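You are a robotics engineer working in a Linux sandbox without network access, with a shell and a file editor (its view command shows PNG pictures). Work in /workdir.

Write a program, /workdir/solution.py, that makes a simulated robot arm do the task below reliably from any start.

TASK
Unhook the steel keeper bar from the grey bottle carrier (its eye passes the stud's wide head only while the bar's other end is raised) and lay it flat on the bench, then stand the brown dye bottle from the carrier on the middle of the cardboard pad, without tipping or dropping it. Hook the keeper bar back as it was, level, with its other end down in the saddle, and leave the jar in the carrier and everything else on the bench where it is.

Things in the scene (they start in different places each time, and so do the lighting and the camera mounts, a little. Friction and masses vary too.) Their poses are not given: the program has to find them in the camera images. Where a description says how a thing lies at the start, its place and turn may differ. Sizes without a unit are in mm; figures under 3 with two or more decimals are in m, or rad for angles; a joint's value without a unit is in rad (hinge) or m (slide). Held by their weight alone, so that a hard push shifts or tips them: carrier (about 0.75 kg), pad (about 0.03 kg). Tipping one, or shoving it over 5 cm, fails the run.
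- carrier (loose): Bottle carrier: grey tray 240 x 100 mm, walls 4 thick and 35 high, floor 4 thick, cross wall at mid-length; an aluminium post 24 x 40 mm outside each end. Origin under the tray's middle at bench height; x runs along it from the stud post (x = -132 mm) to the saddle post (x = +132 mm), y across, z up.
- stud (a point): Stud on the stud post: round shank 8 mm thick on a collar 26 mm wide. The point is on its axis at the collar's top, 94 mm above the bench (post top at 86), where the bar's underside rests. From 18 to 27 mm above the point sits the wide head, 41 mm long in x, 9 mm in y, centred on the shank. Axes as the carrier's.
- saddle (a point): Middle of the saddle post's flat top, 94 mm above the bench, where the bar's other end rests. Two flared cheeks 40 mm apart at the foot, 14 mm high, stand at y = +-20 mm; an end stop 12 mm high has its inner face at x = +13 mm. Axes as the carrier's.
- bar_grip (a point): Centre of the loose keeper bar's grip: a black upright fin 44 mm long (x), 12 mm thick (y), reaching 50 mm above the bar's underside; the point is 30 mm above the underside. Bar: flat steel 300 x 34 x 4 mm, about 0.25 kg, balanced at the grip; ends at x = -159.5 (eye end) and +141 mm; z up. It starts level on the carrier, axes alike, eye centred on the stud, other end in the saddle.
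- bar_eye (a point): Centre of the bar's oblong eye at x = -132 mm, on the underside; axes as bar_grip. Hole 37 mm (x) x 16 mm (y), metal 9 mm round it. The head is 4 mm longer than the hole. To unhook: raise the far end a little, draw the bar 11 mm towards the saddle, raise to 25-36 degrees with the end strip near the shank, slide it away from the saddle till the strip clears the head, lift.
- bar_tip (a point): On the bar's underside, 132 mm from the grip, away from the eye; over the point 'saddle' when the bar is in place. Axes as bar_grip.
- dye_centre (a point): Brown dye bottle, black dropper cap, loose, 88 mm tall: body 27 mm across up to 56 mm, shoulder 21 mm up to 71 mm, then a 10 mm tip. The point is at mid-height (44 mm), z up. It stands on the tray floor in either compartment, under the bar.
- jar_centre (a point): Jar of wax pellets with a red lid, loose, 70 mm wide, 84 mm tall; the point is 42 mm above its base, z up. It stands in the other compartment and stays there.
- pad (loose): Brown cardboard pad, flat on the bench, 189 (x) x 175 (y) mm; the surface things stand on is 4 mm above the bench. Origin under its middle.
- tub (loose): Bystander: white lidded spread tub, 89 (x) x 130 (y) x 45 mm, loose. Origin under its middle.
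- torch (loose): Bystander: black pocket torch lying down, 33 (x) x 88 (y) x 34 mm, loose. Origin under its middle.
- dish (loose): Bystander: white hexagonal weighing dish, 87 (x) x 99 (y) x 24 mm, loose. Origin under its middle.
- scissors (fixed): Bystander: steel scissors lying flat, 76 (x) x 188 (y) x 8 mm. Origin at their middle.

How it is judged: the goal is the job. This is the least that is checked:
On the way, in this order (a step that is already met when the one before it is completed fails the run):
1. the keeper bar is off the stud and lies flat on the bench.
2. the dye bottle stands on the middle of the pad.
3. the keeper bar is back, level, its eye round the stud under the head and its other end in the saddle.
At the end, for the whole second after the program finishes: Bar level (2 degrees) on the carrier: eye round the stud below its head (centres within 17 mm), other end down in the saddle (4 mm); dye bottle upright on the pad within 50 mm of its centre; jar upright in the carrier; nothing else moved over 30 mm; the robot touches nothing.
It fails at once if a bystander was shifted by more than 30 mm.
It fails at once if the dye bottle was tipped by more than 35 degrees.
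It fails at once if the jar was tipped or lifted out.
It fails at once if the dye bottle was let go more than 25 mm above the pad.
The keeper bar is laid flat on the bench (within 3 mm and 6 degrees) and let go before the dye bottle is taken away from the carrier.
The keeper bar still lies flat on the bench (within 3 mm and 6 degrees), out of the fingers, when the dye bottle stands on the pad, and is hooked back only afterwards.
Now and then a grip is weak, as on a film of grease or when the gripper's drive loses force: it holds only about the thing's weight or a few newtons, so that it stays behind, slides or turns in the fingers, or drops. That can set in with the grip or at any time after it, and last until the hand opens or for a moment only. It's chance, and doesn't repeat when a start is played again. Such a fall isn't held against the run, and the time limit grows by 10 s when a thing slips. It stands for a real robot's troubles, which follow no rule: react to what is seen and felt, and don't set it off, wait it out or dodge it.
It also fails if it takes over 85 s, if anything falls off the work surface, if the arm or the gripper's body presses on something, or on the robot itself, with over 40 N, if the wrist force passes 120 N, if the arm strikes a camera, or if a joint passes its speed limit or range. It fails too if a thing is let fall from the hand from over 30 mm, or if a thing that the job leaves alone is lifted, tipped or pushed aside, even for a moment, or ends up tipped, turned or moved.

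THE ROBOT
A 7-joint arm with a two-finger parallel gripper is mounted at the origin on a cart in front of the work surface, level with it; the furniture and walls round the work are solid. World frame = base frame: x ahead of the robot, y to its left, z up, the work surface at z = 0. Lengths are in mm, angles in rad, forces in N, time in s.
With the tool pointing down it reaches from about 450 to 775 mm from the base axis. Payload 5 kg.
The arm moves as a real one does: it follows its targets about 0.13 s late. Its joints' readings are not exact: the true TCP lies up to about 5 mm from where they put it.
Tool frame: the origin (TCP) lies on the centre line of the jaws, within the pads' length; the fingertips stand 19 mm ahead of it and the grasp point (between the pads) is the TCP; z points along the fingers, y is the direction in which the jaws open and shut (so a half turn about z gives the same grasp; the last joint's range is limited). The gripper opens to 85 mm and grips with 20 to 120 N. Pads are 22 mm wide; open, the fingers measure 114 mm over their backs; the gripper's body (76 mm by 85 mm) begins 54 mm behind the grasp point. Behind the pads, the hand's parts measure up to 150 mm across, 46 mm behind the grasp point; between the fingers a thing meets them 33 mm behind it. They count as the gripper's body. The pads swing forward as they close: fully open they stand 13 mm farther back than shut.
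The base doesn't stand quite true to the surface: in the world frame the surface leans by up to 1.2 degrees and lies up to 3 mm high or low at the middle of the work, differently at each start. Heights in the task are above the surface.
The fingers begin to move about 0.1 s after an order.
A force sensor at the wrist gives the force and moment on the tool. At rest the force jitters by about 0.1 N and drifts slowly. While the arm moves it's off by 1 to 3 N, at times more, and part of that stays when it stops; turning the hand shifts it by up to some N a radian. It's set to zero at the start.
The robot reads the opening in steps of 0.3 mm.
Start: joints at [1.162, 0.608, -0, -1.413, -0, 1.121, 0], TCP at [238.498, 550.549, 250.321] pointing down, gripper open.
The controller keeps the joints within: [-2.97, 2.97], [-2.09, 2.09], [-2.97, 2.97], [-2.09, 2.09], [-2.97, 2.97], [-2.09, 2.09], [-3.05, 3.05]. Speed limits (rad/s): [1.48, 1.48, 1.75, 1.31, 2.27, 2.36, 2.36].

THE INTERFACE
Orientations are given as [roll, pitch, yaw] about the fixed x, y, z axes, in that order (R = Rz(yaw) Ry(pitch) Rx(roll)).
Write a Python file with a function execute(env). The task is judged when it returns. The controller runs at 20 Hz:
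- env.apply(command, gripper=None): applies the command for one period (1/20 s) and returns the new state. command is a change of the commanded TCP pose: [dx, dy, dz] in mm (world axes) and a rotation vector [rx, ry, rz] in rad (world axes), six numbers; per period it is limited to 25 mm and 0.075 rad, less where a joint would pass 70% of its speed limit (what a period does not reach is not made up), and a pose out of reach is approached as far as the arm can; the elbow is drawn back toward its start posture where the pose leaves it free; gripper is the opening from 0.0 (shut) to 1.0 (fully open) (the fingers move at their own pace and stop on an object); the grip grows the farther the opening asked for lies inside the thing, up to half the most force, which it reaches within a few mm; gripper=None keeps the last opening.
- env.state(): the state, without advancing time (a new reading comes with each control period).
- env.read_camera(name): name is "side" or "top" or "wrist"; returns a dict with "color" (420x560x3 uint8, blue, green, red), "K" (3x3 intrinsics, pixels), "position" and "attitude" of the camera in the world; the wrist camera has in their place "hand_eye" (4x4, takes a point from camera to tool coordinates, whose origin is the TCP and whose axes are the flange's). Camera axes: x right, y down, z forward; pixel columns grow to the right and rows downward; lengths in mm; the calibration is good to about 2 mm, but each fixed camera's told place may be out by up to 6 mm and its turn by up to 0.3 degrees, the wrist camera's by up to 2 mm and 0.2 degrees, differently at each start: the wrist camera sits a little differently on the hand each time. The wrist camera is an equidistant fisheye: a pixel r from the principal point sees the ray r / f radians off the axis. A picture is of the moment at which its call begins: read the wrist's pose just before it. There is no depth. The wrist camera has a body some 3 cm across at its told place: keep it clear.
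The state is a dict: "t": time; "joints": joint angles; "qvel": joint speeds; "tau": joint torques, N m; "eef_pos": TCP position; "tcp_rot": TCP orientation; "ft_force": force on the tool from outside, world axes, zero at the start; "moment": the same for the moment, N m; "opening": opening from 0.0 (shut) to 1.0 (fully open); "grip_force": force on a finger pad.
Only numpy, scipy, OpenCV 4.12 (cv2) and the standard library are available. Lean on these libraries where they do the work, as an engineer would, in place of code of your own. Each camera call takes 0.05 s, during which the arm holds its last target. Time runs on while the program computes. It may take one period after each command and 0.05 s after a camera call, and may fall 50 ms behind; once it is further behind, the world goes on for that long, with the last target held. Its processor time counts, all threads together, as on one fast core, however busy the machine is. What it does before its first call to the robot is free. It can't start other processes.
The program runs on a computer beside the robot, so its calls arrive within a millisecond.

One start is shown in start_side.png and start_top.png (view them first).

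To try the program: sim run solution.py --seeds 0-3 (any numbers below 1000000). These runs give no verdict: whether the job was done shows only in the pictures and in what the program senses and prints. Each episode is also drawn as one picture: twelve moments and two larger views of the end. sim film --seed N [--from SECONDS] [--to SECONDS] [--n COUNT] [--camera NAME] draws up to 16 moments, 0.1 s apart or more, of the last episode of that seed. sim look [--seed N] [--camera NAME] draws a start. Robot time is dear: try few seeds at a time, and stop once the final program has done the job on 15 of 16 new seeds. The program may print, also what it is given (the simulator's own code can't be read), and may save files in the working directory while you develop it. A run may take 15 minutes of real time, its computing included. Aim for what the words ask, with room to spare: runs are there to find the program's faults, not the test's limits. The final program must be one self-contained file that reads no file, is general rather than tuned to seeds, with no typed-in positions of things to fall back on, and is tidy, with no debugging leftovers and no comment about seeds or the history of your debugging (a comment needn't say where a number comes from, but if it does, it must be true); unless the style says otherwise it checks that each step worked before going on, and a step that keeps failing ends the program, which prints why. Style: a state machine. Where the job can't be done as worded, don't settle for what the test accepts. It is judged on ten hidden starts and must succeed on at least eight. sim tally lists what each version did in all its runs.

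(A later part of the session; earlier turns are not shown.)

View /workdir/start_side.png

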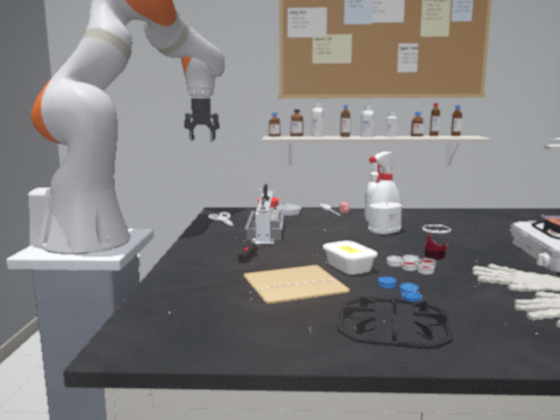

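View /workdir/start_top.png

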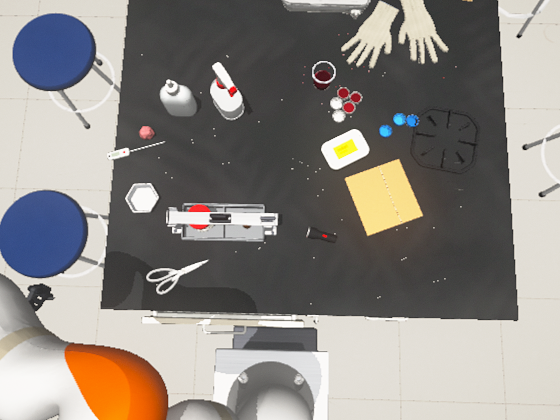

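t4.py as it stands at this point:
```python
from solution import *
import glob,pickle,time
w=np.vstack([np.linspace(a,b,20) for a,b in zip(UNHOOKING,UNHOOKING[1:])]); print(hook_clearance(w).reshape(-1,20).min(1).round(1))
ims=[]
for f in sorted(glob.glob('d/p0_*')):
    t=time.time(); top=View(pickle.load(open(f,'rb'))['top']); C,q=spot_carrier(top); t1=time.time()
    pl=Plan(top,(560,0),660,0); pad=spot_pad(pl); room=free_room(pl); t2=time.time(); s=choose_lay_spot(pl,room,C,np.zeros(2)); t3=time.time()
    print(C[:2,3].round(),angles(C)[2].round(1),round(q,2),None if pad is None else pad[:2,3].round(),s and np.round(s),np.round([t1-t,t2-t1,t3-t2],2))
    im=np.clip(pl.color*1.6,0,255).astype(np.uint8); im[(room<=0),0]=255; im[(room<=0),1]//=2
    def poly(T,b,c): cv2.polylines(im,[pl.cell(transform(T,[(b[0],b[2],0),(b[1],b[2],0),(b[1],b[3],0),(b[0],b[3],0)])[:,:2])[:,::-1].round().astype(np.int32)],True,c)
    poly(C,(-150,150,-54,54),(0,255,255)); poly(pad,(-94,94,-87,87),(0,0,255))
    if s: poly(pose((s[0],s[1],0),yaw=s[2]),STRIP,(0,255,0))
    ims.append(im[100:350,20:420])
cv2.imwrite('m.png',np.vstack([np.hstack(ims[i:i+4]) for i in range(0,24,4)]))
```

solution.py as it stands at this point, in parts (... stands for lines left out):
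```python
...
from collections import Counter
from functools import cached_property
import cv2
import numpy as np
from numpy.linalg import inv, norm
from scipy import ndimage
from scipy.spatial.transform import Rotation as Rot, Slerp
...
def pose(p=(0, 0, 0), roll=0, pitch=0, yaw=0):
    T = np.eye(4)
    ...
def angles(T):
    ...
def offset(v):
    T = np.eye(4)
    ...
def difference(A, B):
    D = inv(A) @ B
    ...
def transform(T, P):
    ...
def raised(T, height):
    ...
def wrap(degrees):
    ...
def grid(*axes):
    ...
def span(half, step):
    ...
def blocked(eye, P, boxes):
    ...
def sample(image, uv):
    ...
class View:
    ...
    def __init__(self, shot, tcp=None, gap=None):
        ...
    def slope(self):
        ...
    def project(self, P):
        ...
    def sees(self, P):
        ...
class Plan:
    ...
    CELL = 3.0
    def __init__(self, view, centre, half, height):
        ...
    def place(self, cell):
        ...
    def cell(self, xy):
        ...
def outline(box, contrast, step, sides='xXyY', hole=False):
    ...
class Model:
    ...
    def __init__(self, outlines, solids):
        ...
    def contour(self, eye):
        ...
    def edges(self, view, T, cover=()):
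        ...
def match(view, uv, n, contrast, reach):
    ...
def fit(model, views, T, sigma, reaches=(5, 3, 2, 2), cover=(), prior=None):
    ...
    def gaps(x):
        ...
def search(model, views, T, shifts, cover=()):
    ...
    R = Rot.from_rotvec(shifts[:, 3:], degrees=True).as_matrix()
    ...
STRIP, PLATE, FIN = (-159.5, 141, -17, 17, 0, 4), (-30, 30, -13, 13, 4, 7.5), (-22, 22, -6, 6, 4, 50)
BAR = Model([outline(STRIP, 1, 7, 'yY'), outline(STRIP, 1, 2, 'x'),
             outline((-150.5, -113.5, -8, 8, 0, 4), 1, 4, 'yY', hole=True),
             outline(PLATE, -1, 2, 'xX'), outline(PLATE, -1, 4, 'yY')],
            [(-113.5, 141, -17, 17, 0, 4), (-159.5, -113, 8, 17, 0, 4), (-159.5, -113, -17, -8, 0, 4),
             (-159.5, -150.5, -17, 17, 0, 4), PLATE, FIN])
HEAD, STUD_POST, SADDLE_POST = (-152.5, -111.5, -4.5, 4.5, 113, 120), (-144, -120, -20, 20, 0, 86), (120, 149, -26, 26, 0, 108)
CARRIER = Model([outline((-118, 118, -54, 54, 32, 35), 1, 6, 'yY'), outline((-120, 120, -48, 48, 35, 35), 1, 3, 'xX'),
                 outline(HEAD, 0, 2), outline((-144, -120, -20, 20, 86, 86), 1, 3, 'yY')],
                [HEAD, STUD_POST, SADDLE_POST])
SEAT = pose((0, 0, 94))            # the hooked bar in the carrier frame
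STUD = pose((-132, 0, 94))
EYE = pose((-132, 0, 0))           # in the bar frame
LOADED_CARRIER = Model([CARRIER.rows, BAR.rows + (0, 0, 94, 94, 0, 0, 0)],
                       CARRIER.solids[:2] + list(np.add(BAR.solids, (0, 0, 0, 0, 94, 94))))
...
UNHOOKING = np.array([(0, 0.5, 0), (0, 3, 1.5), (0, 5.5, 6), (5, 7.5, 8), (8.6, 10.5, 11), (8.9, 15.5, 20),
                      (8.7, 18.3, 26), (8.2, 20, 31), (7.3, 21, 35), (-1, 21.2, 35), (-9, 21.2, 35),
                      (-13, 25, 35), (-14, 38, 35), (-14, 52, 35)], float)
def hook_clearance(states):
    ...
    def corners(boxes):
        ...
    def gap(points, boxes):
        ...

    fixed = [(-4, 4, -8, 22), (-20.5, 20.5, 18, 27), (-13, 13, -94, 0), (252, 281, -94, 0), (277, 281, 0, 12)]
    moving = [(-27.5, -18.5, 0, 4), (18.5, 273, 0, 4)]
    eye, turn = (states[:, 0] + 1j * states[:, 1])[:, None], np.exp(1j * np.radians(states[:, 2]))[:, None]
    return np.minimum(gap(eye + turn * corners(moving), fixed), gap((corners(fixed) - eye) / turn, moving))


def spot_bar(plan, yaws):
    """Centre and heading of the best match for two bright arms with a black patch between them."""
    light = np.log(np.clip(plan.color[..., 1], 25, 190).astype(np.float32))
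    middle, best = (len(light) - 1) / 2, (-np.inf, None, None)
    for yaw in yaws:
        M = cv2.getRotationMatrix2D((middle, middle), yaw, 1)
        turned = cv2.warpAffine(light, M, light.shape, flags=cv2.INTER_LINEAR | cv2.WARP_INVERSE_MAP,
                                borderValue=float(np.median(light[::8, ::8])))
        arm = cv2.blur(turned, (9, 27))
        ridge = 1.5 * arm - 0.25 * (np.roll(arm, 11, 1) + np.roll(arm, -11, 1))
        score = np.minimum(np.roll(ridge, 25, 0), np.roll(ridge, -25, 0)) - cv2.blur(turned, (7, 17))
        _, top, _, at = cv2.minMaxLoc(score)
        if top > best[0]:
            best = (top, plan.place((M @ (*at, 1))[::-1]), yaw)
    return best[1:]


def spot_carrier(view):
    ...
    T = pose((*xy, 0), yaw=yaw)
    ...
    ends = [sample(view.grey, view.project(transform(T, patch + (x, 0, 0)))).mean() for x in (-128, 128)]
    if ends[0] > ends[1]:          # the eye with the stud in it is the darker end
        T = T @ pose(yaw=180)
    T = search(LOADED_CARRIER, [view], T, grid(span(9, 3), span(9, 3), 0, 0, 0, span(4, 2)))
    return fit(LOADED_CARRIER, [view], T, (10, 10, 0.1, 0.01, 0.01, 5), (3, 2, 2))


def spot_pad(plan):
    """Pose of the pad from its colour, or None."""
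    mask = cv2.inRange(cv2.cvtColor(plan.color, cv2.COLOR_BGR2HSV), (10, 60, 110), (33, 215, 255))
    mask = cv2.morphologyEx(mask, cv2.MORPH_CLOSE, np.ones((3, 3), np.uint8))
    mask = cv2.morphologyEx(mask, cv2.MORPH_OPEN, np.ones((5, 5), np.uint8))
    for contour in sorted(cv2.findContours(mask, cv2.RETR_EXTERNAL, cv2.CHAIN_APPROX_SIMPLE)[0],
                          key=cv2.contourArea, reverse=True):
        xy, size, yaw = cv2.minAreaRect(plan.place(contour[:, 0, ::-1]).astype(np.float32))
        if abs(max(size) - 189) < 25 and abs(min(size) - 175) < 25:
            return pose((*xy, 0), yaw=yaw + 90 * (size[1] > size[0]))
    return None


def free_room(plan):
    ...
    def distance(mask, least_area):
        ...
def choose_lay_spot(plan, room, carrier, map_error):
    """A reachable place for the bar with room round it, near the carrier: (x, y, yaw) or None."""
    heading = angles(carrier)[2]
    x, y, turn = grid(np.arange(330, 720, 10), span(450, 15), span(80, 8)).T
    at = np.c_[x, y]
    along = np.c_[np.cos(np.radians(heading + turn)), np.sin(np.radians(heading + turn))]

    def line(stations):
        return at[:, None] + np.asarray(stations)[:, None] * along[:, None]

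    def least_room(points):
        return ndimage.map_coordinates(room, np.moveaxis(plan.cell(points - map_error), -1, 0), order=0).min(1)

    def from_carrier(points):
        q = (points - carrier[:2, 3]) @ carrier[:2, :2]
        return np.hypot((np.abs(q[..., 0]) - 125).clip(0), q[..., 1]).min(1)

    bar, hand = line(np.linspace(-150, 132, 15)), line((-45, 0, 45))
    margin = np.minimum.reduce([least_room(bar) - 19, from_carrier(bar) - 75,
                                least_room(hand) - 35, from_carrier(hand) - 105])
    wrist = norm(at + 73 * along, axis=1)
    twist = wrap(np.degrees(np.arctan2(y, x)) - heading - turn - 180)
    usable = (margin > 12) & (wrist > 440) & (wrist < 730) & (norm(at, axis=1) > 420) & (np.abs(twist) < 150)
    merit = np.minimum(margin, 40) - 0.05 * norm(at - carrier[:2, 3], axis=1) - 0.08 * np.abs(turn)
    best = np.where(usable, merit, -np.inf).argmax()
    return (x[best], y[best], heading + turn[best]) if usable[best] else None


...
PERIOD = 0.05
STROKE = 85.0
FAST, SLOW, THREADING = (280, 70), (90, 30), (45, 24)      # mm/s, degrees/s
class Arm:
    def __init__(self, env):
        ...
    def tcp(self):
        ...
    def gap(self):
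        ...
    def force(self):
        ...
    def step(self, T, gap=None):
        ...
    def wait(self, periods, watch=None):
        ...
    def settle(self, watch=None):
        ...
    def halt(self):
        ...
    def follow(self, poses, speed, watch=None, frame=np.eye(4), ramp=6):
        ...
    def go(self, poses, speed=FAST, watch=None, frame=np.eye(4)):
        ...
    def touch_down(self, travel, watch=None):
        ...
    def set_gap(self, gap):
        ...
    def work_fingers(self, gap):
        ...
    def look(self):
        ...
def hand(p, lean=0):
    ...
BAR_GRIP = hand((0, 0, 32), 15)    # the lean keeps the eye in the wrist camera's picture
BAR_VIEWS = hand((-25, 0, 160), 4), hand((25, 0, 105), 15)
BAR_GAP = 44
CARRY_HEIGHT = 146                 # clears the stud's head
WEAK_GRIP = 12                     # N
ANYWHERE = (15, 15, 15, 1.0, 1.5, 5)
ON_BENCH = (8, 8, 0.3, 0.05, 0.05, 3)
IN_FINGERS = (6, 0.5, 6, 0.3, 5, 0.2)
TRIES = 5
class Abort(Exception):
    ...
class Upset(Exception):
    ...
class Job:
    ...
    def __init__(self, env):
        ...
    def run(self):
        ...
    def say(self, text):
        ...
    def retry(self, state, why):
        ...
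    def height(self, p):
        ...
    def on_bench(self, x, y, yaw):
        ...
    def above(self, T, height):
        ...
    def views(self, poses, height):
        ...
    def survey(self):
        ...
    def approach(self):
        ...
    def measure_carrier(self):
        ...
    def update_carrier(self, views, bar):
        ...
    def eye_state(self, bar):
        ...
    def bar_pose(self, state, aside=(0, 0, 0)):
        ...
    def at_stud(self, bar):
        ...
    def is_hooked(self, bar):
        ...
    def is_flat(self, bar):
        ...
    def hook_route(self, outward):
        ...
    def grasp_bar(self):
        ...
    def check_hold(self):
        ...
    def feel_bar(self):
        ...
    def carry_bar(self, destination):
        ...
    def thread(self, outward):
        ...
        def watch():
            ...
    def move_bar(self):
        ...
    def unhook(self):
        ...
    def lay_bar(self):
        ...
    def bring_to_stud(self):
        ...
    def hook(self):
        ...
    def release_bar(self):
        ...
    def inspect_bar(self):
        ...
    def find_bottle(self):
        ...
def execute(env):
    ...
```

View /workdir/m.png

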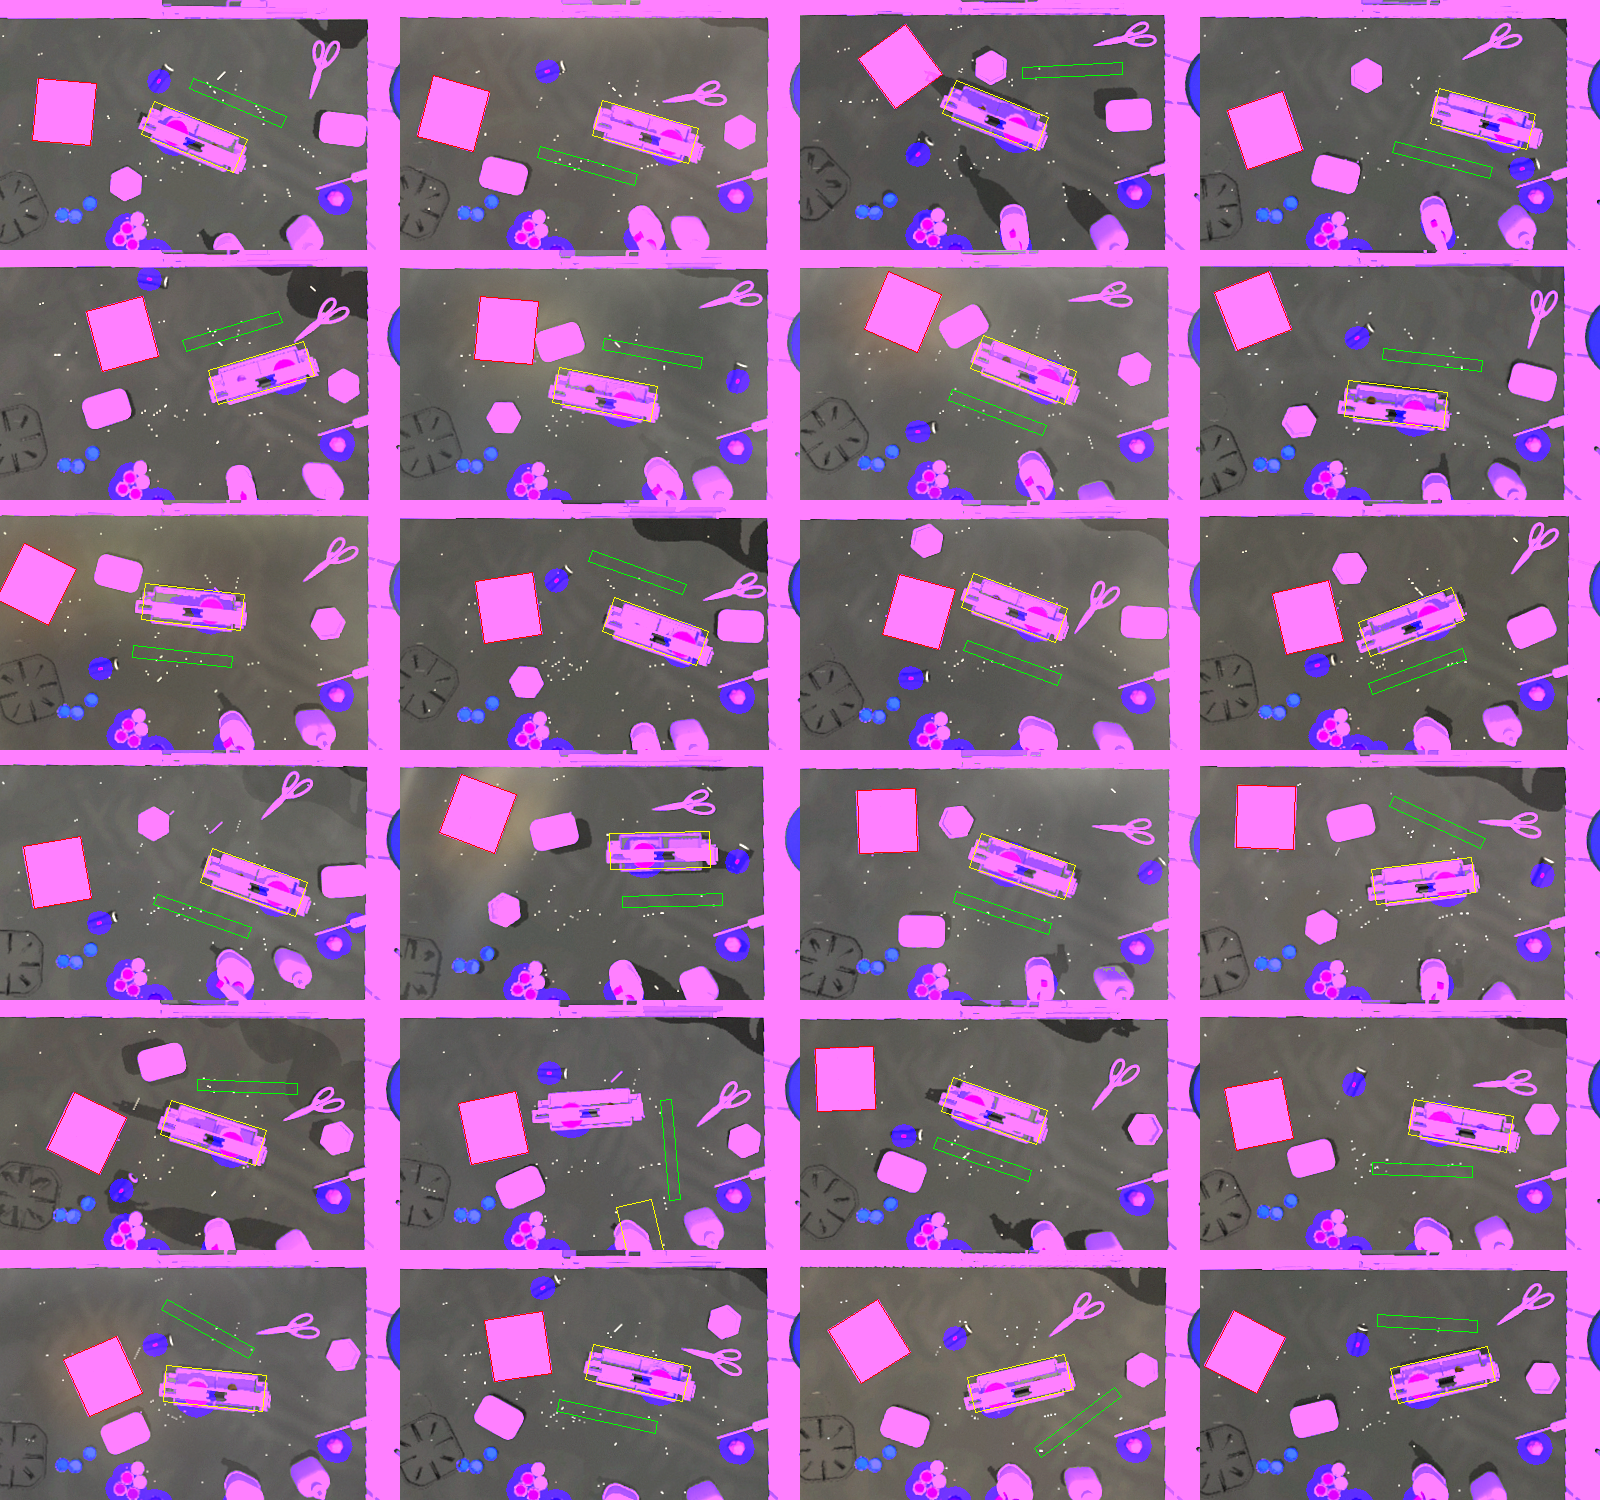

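```bash
cd /workdir; python3 - <<'E'
s=open('solution.py').read()
a=s.index("def spot_bar("); b=s.index("def spot_pad(")
s=s[:a]+'''def spot_bars(plan, yaws, count):
    """Centres and headings of the best matches for two bright arms with a black patch between them."""
    light = np.log(np.clip(plan.color[..., 1], 25, 190).astype(np.float32))
    middle, bench, scores, turns = (len(light) - 1) / 2, float(np.median(light)), [], []
    for yaw in yaws:
        M = cv2.getRotationMatrix2D((middle, middle), yaw, 1)
        turned = cv2.warpAffine(light, M, light.shape, flags=cv2.INTER_LINEAR | cv2.WARP_INVERSE_MAP, borderValue=bench)
        arm = cv2.blur(turned, (9, 27))
        ridge = 1.5 * arm - 0.25 * (np.roll(arm, 11, 1) + np.roll(arm, -11, 1))
        score = np.minimum(np.roll(ridge, 25, 0), np.roll(ridge, -25, 0)) - cv2.blur(turned, (7, 17))
        scores.append(cv2.warpAffine(score, M, light.shape))
    best, which, found = np.max(scores, 0), np.argmax(scores, 0), []
    for _ in range(count):
        column, row = cv2.minMaxLoc(best)[3]
        found.append((plan.place((row, column)), yaws[which[row, column]]))
        cv2.circle(best, (column, row), 14, -9, -1)
    return found


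def spot_carrier(view):
    """Rough pose of the carrier, with the bar on it, from the top camera, and the fit's quality."""
    patch, fits = grid(span(14, 2), span(6, 2), 108), []
    for xy, yaw in spot_bars(Plan(view, (550, 0), 450, 100), np.arange(0, 180, 4), 5):
        T = pose((*xy, 0), yaw=yaw)
        ends = [sample(view.grey, view.project(transform(T, patch + (x, 0, 0)))).mean() for x in (-128, 128)]
        if ends[0] > ends[1]:      # the eye with the stud in it is the darker end
            T = T @ pose(yaw=180)
        T = search(LOADED_CARRIER, [view], T, grid(span(9, 3), span(9, 3), 0, 0, 0, span(4, 2)))
        fits.append(fit(LOADED_CARRIER, [view], T, (10, 10, 0.1, 0.01, 0.01, 5), (3, 2, 2)))
    return max(fits, key=lambda f: f[1])


'''+s[b:]
s=s.replace("scores, turns = (len(light) - 1) / 2, float(np.median(light)), [], []","scores = (len(light) - 1) / 2, float(np.median(light)), []")
s=s.replace("- 0.08 * np.abs(turn)\n","- 0.08 * np.abs(turn) - 0.15 * (wrist - 650).clip(0)\n")
open('solution.py','w').write(s)
E
python3 t4.py
cat > dev.py <<'E'
import pickle, os, sys, time
import numpy as np
src=open('/workdir/solution.py').read()
G={'__name__':'sol'}; exec(compile(src,'solution.py','exec'),G)
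class Rec:
    def __init__(s,env): s.env=env; s.log=[]; s.shots=[]; s.st=env.state()
    def state(s): s.st=s.env.state(); return s.st
    def apply(s,c,gripper=None):
        s.st=s.env.apply(c,gripper); s.log.append((np.array(c),gripper,s.st)); return s.st
    def read_camera(s,n):
        c=s.env.read_camera(n); s.shots.append((n,s.st,c)); return c
def execute(env):
    r=Rec(env)
    try: G['execute'](r)
    finally:
        name='%08x'%(int(abs(r.shots[0][2]['position']).sum()*1000)); print('LOG',name)
        pickle.dump((r.log,r.shots),open(f'/workdir/d/r_{name}.pkl','wb'))
E
sim run dev.py --seeds 0
```

```text
[0.5 4.1 4.6 4.3 4.4 3.8 3.7 3.7 3.9 4.1 4.8 7.9 8.7]
[610. -19.] 67.5 0.84 [ 535. -408.] [510. 120.  68.] [0.53 0.1  0.21]
[594. 136.] 73.9 0.82 [ 540. -441.] [420. 120.  90.] [0.36 0.1  0.22]
[545. -14.] 68.3 0.77 [ 398. -300.] [410. 225.  92.] [0.35 0.11 0.22]
[555. 247.] 75.0 0.71 [ 589. -406.] [630.   0.  75.] [0.38 0.09 0.21]
[568. 182.] 106.8 0.86 [ 450. -234.] [440. 105. 107.] [0.36 0.1  0.21]
[633.  13.] 78.9 0.79 [ 441. -282.] [510. 165.  79.] [0.42 0.1  0.22]
[558.  70.] 69.0 0.9 [ 385. -292.] [430. 150.  69.] [0.38 0.06 0.14]
[663. -14.] 83.1 0.8 [ 382. -443.] [530. 105.  83.] [0.27 0.07 0.14]
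[520. -23.] 83.7 0.84 [ 452. -493.] [670. -45.  84.] [0.4  0.09 0.21]
[593. 165.] 70.6 0.93 [ 522. -276.] [420. 120.  71.] [0.35 0.09 0.2 ]
[522.  42.] 69.8 0.8 [ 534. -244.] [380. 180.  94.] [0.38 0.1  0.21]
[564.  33.] 110.7 0.84 [ 551. -278.] [690. 150. 127.] [0.37 0.1  0.21]
[596. 161.] 70.6 0.91 [ 566. -430.] [470. 285.  87.] [0.36 0.07 0.14]
[501. 178.] 91.3 0.79 [ 390. -367.] [650.  30.  91.] [0.24 0.07 0.18]
[547.  66.] 71.4 0.89 [ 412. -339.] [400. 135.  55.] [0.26 0.09 0.15]
[592.  69.] 96.9 0.83 [ 401. -404.] [420. 120.  65.] [0.25 0.07 0.14]
[596.  38.] 72.0 0.81 [ 599. -341.] [460. 150.  88.] [0.29 0.07 0.14]
[ 665. -236.] 171.5 0.13 [ 583. -321.] [680.  45. 123.] [0.29 0.09 0.18]
[532. -18.] 71.0 0.91 [ 436. -465.] [420. 105.  71.] [0.3  0.07 0.17]
[576. 181.] 79.8 0.9 [ 540. -424.] [380. 180. 104.] [0.3  0.08 0.16]
[613.  43.] 84.4 0.86 [ 578. -292.] [440.  30.  60.] [0.3  0.07 0.17]
[567. 112.] 77.3 0.75 [ 488. -246.] [400. 135.  77.] [0.28 0.09 0.16]
[600.  58.] 103.2 0.79 [ 473. -394.] [420. -15.  63.] [0.28 0.09 0.16]
[574. 127.] 102.6 0.81 [ 504. -466.] [420.  90.  87.] [0.29 0.07 0.16]
seed 0: ran (39.45 s, 0.1 s of it while the program computed)
  peaks (forces smoothed over 0.04 s; joint_speed as a share of its limit): {'wrist_N': 35.18, 'joint_speed': 0.62}
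  printed:
      0.0 s  survey
      0.0 s  approach
      3.6 s  measure_carrier
      4.8 s  DBG carrier [607.7 -13.1   4.4] [ 0.   -0.83 68.11] q 0.89 [ 4.6  4.1  4.4  0.  -0.8  0.6]
      4.8 s  grasp_bar
      7.0 s  DBG grasp gap 11.2 f 58.6 [0.07 0.36 0.15 0.1  0.05 0.04] [ 0.11 -0.06 -0.92  0.    0.52 -0.03] q 0.90 F [-0.4 -1.5  2.2]
      7.0 s  move_bar
      7.0 s  unhook
      7.3 s  DBG hold [ 0.  -0.  -0.2  0.   0.  -0. ] q 0.90 eye [0.1 1.5 0.9 0.3 0.1 0. ] F [-0.4 -2.4 -3.5] g 58
      7.6 s  DBG hold [ 0.  -0.  -0.3 -0.   0.1 -0. ] q 0.88 eye [-0.   4.4  4.4  0.1  0.  -0. ] F [-0.4 -2.2 -3.2] g 58
      7.9 s  DBG hold [ 0.  -0.1 -0.4 -0.   0.1 -0. ] q 0.85 eye [ 3.9  7.   7.7  0.1  0.  -0. ] F [-0.4 -1.5 -2.8] g 58
      8.2 s  DBG hold [ 0.  -0.1 -0.6 -0.   0.2 -0. ] q 0.80 eye [ 8.  10.  11.   0.2  0.   0. ] F [-0.8 -1.7 -2.7] g 58
      8.5 s  DBG hold [ 0.  -0.1 -0.1 -0.   0.  -0. ] q 0.75 eye [ 8.4 12.3 14.8  0.1  0.  -0. ] F [-0.3 -1.8 -3.1] g 58
      8.8 s  DBG hold [ 0.  -0.1 -0.5  0.   0.2 -0. ] q 0.82 eye [ 8.7 14.6 18.8  0.2  0.  -0. ] F [-0.1 -1.9 -3.4] g 58
      9.1 s  DBG hold [ 0.  -0.1 -0.9  0.   0.4 -0. ] q 0.83 eye [ 8.6 16.5 22.8  0.2  0.  -0. ] F [-0.8 -2.1 -3.5] g 58
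      9.4 s  DBG hold [ 0.  -0.1 -0.8  0.   0.4 -0. ] q 0.72 eye [ 8.5 18.3 26.9  0.2  0.  -0. ] F [-1.2 -2.3 -3. ] g 58
      9.7 s  DBG hold [-0.1 -0.1 -0.4 -0.   0.9 -0.1] q 0.72 eye [ 8.  19.8 31.2  0.2  0.  -0. ] F [-0.3 -2.1 -3.6] g 58
     10.0 s  DBG hold [ 0.1 -0.2 -1.2 -0.   0.3 -0. ] q 0.47 eye [ 5.2 20.8 34.6  0.1  0.  -0. ] F [-0.8 -2.1 -3.6] g 58
     10.3 s  DBG hold [-0.  -0.1 -0.1  0.   0.1 -0. ] q 0.68 eye [-5.  21.2 35.   0.1  0.  -0. ] F [-0.3 -2.4 -3.3] g 58
     10.6 s  DBG hold [-0.  -0.1 -0.1  0.   0.1 -0. ] q 0.57 eye [-12.7  26.8  35.    0.1   0.   -0. ] F [-0.2 -2.5 -3.4] g 58
     10.9 s  DBG hold [-0.  -0.1 -0.1  0.   0.1 -0. ] q 0.63 eye [-13.9  37.7  35.    0.1   0.   -0. ] F [-0.1 -2.2 -3.7] g 58
     11.2 s  DBG hold [ 0.  -0.1 -0.4  0.   0.2 -0. ] q 0.65 eye [-14.   48.6  35.    0.1   0.   -0. ] F [-1.  -1.8 -3.5] g 58
     11.4 s  move_bar
     11.4 s  lay_bar
     14.6 s  DBG hold [-0.  -0.  -0.  -0.   0.1  0. ] q 1.00 eye [ 83.6 -72.1  -0.  149.6   0.    0. ] F [-0.7 -2.1 -2.4] g 58
     16.4 s  DBG touch True [-0.1  0.   0.1  0.   0.  -0. ] [-2.6 -1.7  7.3]
     16.4 s  release_bar
     17.3 s  inspect_bar
     19.1 s  DBG inspect [-0.03 -0.49 -0.38 -0.68  0.26  0.03] q 0.99 [ 83.2 -93.7  -0.3 149.   -0.7   0. ]
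     19.1 s  find_bottle
     20.9 s  DBG upd carrier [-0.26 -0.48  0.11  0.   -0.01 -0.08] q 0.87
     21.9 s  DBG upd carrier [ 0.04  0.37  0.23 -0.    0.    0.04] q 1.00
     22.6 s  DBG upd carrier [-0.45  0.08  0.24 -0.    0.   -0.  ] q 0.62
     23.4 s  DBG upd carrier [-0.06  0.19  0.14 -0.   -0.   -0.03] q 0.93
     23.4 s  inspect_bar
     25.6 s  DBG inspect [-0.03 -0.01  0.02  0.15 -0.1   0.02] q 0.99 [ 8.380e+01 -9.460e+01 -2.000e-01  1.488e+02 -5.000e-01  1.000e-01]
     25.6 s  grasp_bar
     27.2 s  DBG grasp gap 11.2 f 58.5 [ 0.16  0.45  0.09 -0.2   0.03  0.07] [ 0.09 -0.03 -0.59 -0.02  0.32 -0.02] q 1.00 F [-0.5 -2.2  5.2]
     27.2 s  move_bar
     27.2 s  bring_to_stud
     29.9 s  DBG hold [-0.  -0.1 -0.1 -0.   0.  -0. ] q 0.65 eye [-14.   57.9  35.    0.1   0.   -0. ] F [-0.7 -1.9 -3.7] g 58
     29.9 s  DBG upd carrier [ 0.08 -0.71  0.07  0.    0.    0.03] q 0.60
     31.0 s  hook
     31.1 s  DBG hold [-0.  -0.2 -0.2 -0.   0.1 -0.1] q 0.63 eye [-14.   51.9  35.    0.1   0.   -0. ] F [-0.4 -2.  -3. ] g 58
     31.4 s  DBG hold [-0.  -0.1  0.  -0.  -0.  -0. ] q 0.62 eye [-14.  46.  35.   0.   0.  -0.] F [-0.5 -2.2 -3. ] g 58
     31.6 s  DBG hold [-0.  -0.1  0.3  0.  -0.1 -0.1] q 0.65 eye [-13.8  35.   35.    0.1   0.   -0. ] F [-0.5 -2.1 -3. ] g 58
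     31.9 s  DBG hold [-0.  -0.1  0.1  0.  -0.1 -0.1] q 0.58 eye [-11.7  24.5  35.    0.1   0.   -0. ] F [-1.2 -2.5 -3.7] g 58
     32.2 s  DBG hold [-0.  -0.2  0.1 -0.  -0.1 -0. ] q 0.66 eye [-2.4 21.1 35.   0.1  0.  -0. ] F [-0.3 -2.2 -3.9] g 58
     32.5 s  DBG hold [-0.1 -0.1  1.2 -0.  -0.9  0. ] q 0.54 eye [ 6.4 20.6 34.1  0.1  0.  -0. ] F [-0.6 -2.6 -3. ] g 58
     32.9 s  DBG hold [ 0.  -0.2 -0.5 -0.   0.2 -0. ] q 0.71 eye [ 8.  19.5 30.2  0.2  0.  -0. ] F [-1.1 -2.4 -3.4] g 58
     33.1 s  DBG hold [-0.  -0.1 -0.4 -0.   0.1 -0. ] q 0.75 eye [ 8.5 18.  26.   0.1  0.  -0. ] F [ 0.3 -2.  -3.4] g 58
     33.5 s  DBG hold [-0.  -0.1 -0.3 -0.   0.1 -0. ] q 0.82 eye [ 8.6 16.2 21.9  0.1  0.  -0. ] F [-0.8 -1.6 -3.1] g 58
     33.8 s  DBG hold [-0.  -0.1 -0.  -0.  -0.1 -0.1] q 0.77 eye [ 8.5 14.1 17.9  0.1  0.  -0. ] F [-0.3 -2.5 -3.5] g 58
     34.0 s  DBG hold [-0.  -0.1 -0.2 -0.   0.  -0. ] q 0.77 eye [ 8.3 11.9 14.   0.1  0.  -0. ] F [-0.4 -2.2 -2.8] g 58
     34.4 s  DBG hold [ 0.  -0.1 -0.4 -0.   0.1 -0. ] q 0.83 eye [ 7.4  9.5 10.2  0.1  0.  -0. ] F [ 0.3 -2.4 -2.7] g 58
     34.6 s  DBG hold [ 0.  -0.1 -0.3 -0.   0.  -0. ] q 0.88 eye [ 2.6  6.5  7.1  0.1  0.  -0. ] F [-0.5 -2.2 -2. ] g 58
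     35.0 s  DBG hold [ 0.  -0.1 -0.4 -0.   0.1 -0. ] q 0.89 eye [-0.1  4.   3.6  0.1  0.  -0. ] F [-0.5 -2.4 -2.6] g 58
     35.2 s  DBG hold [ 0.1 -0.1 -0.3  0.   0.1 -0.1] q 0.88 eye [0.  1.  0.5 0.1 0.  0. ] F [-0.7 -2.2 -2.6] g 58
     35.5 s  release_bar
     36.4 s  inspect_bar
     38.1 s  DBG inspect [-0.07 -0.54 -1.89 -0.72  0.5  -0.06] q 0.93 [-0.1 -0.3 -0.5 -0.3 -0.7 -0.1]
    LOG 001a2f79
seed 0 drawn, picture: /workdir/pics/film_26_0.png
1 run
```

View /workdir/pics/film_26_0.png

```bash
cd /workdir; cat > show.py <<'E'
import sys,pickle,cv2,numpy as np
L,S=pickle.load(open(f'd/r_{sys.argv[1]}.pkl','rb'))
ts=[float(a) for a in sys.argv[2:]]
ims=[]
for t in ts:
    n,s,c=min(S,key=lambda x:abs(x[1]['t']-t)); im=c['color'].copy(); cv2.putText(im,'%.1f'%s['t'],(5,20),0,.7,(0,255,255),2); ims.append(im)
while len(ims)%3: ims.append(0*ims[0])
cv2.imwrite('m.png',np.vstack([np.hstack(ims[i:i+3]) for i in range(0,len(ims),3)]))
E
python3 show.py 001a2f79 10 10.6 14.6 19.1 20.9 21.9 22.6 23.4 29.9
python3 -c "
import pickle,glob,cv2,numpy as np
L,S=pickle.load(open('d/r_001a2f79.pkl','rb'))
for c,g,s in L:
    if 15.5<s['t']<17.3 or 5.9<s['t']<7.1: print(round(s['t'],2),c[:3].round(1),s['eef_pos'].round(2),s['ft_force'].round(1),round(s['opening']*85,1),round(s['grip_force'],1))
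f=sorted(glob.glob('d/p0_*'))[17]; c=pickle.load(open(f,'rb'))['top']
cv2.imwrite('m2.png',cv2.resize(c['color'][170:300,180:380],None,fx=6,fy=6,interpolation=cv2.INTER_CUBIC))
"
```

View /workdir/m.png

View /workdir/m2.png

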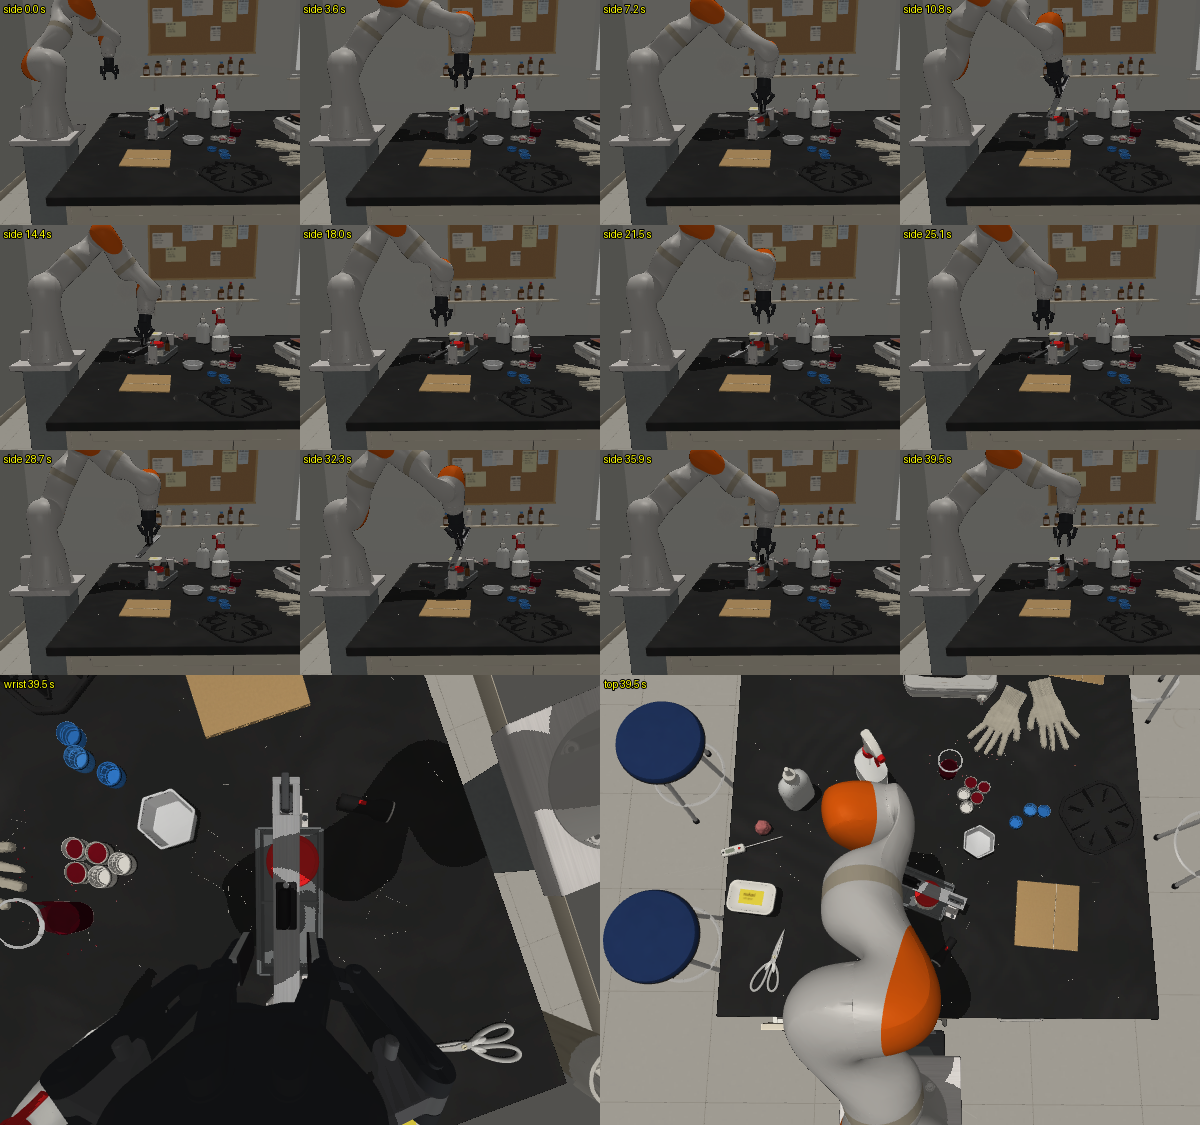

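```text
5.95 [0. 0. 0.] [607.05 -14.57 131.6 ] [-0.1 -2.7 -0.4] 44.0 0.0
6.0 [0. 0. 0.] [607.01 -14.73 130.94] [-0.2 -2.1  0.1] 44.0 0.0
6.05 [0. 0. 0.] [607.01 -14.79 130.64] [-0.7 -2.2  0.1] 44.0 0.0
6.1 [0. 0. 0.] [607.02 -14.82 130.51] [-0.5 -1.8  0.1] 44.0 0.0
6.15 [0. 0. 0.] [607.02 -14.84 130.45] [-0.4 -2.1 -0.1] 44.0 0.0
6.2 [0. 0. 0.] [607.02 -14.84 130.43] [-0.5 -2.   0.1] 44.0 0.0
6.25 [0. 0. 0.] [607.01 -14.84 130.41] [-0.6 -2.   0. ] 44.0 0.0
6.3 [0. 0. 0.] [607.01 -14.84 130.41] [-0.6 -2.1 -0. ] 44.0 0.0
6.35 [0. 0. 0.] [607.02 -14.84 130.4 ] [-0.5 -1.9  0.1] 44.0 0.0
6.4 [0. 0. 0.] [607.02 -14.85 130.4 ] [-0.5 -2.1 -0.1] 44.0 0.0
6.45 [0. 0. 0.] [607.03 -14.83 130.4 ] [-0.5 -1.9 -0. ] 44.0 0.0
6.5 [0. 0. 0.] [607.03 -14.85 130.4 ] [-0.4 -1.8  0.1] 44.0 0.0
6.55 [0. 0. 0.] [607.03 -14.85 130.4 ] [-0.5 -2.   0. ] 44.0 0.0
6.6 [0. 0. 0.] [607.03 -14.85 130.4 ] [-0.4 -2.1  0.1] 44.0 0.0
6.65 [0. 0. 0.] [607.02 -14.85 130.4 ] [-0.5 -2.1 -0.2] 38.1 0.0
6.7 [0. 0. 0.] [607.02 -14.85 130.39] [-0.5 -1.9 -0. ] 30.7 0.0
6.75 [0. 0. 0.] [607.03 -14.83 130.4 ] [-0.4 -1.9  0.1] 23.4 0.0
6.8 [0. 0. 0.] [607.02 -14.84 130.4 ] [-0.5 -1.9  0.1] 16.0 0.0
6.85 [0. 0. 0.] [607.06 -14.84 130.48] [ 1.7 -1.8  1.5] 11.2 58.4
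6.9 [0. 0. 0.] [607.08 -14.83 130.48] [-0.6 -1.9  2.2] 11.2 58.6
6.95 [0. 0. 0.] [607.08 -14.85 130.48] [-0.5 -1.7  2.3] 11.2 58.6
7.0 [0. 0. 0.] [607.07 -14.85 130.48] [-0.4 -1.5  2.2] 11.2 58.6
15.55 [ 0.   0.  -0.6] [500.04 119.28  42.46] [-0.7 -2.7 -2.6] 11.2 58.3
15.6 [ 0.   0.  -0.6] [500.05 119.28  42.29] [-0.5 -2.8 -2.2] 11.2 58.3
15.65 [ 0.   0.  -0.6] [500.06 119.28  41.91] [-0.  -2.6 -2.6] 11.2 58.3
15.7 [ 0.   0.  -0.6] [500.05 119.28  41.41] [-0.2 -2.1 -2.4] 11.2 58.3
15.75 [ 0.   0.  -0.6] [500.05 119.29  40.87] [ 0.  -2.3 -2.7] 11.2 58.3
15.8 [ 0.   0.  -0.6] [500.05 119.28  40.28] [-0.5 -1.9 -2.8] 11.2 58.3
15.85 [ 0.   0.  -0.6] [500.05 119.27  39.69] [-0.8 -2.1 -2.6] 11.2 58.3
15.9 [ 0.   0.  -0.6] [500.04 119.28  39.1 ] [-0.6 -2.  -2.7] 11.2 58.3
15.95 [ 0.   0.  -0.6] [500.05 119.27  38.5 ] [-0.6 -1.7 -2.6] 11.2 58.3
16.0 [ 0.   0.  -0.6] [500.04 119.28  37.9 ] [-0.6 -1.9 -2.4] 11.2 58.3
16.05 [ 0.   0.  -0.6] [500.12 119.23  37.5 ] [-3.3 -1.3 27.1] 11.2 62.4
16.1 [ 0.  -0.   1.6] [500.15 119.23  37.43] [-6.9 -0.5 42.5] 11.2 64.4
16.15 [-0. -0.  0.] [500.12 119.23  37.53] [-5.3 -1.7 23.7] 11.2 62.3
16.2 [ 0. -0.  0.] [500.11 119.22  37.59] [-3.7 -1.9 13.6] 11.2 60.7
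16.25 [ 0.  0. -0.] [500.09 119.23  37.61] [-2.9 -1.7  9.8] 11.2 60.2
16.3 [0. 0. 0.] [500.07 119.23  37.62] [-2.5 -1.8  8.2] 11.2 59.9
16.35 [0. 0. 0.] [500.07 119.24  37.63] [-2.5 -1.6  7.7] 11.2 59.8
16.4 [0. 0. 0.] [500.07 119.23  37.63] [-2.6 -1.7  7.3] 11.2 59.8
16.45 [0. 0. 0.] [500.07 119.23  37.63] [-2.4 -1.6  7.1] 11.2 59.8
16.5 [0. 0. 0.] [500.06 119.24  37.63] [-2.4 -1.5  6.9] 11.2 59.8
16.55 [0. 0. 0.] [500.13 119.25  37.55] [-0.9 -1.9  0.3] 17.1 0.0
16.6 [0. 0. 0.] [500.13 119.23  37.51] [-0.6 -2.1  0.5] 24.5 0.0
16.65 [0. 0. 0.] [500.12 119.23  37.5 ] [-0.7 -2.   0.4] 31.9 0.0
16.7 [0. 0. 0.] [500.12 119.23  37.5 ] [-0.6 -2.   0.3] 39.3 0.0
16.75 [0. 0. 0.] [500.12 119.23  37.5 ] [-0.7 -1.9  0.3] 43.8 0.0
16.8 [0. 0. 0.] [500.12 119.23  37.5 ] [-0.6 -2.   0.5] 44.0 0.0
16.85 [0. 0. 0.] [500.12 119.23  37.5 ] [-0.7 -1.8  0.4] 44.0 0.0
16.9 [0. 0. 0.] [500.12 119.23  37.49] [-0.5 -1.9  0.3] 44.0 0.0
16.95 [0.2 0.6 2.4] [500.12 119.23  37.55] [-0.7 -2.3 -0.5] 44.0 0.0
17.0 [0.4 1.1 4.8] [500.12 119.39  38.31] [-0.7 -2.7 -1.1] 44.0 0.0
17.05 [0.7 1.7 7.3] [500.27 119.88  40.58] [-0.5 -2.8 -1.1] 44.0 0.0
17.1 [0.7 1.7 7.3] [500.63 120.86  44.79] [-0.2 -2.6 -1. ] 44.0 0.0
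17.15 [0.7 1.7 7.3] [501.23 122.23  50.54] [-1.1 -2.  -0.2] 44.0 0.0
17.2 [0.7 1.7 7.3] [501.92 123.8   57.1 ] [-0.4 -2.9 -0.6] 44.0 0.0
17.25 [0.4 1.1 4.8] [502.62 125.43  64.  ] [-0.9 -2.3  0.8] 44.0 0.0
```

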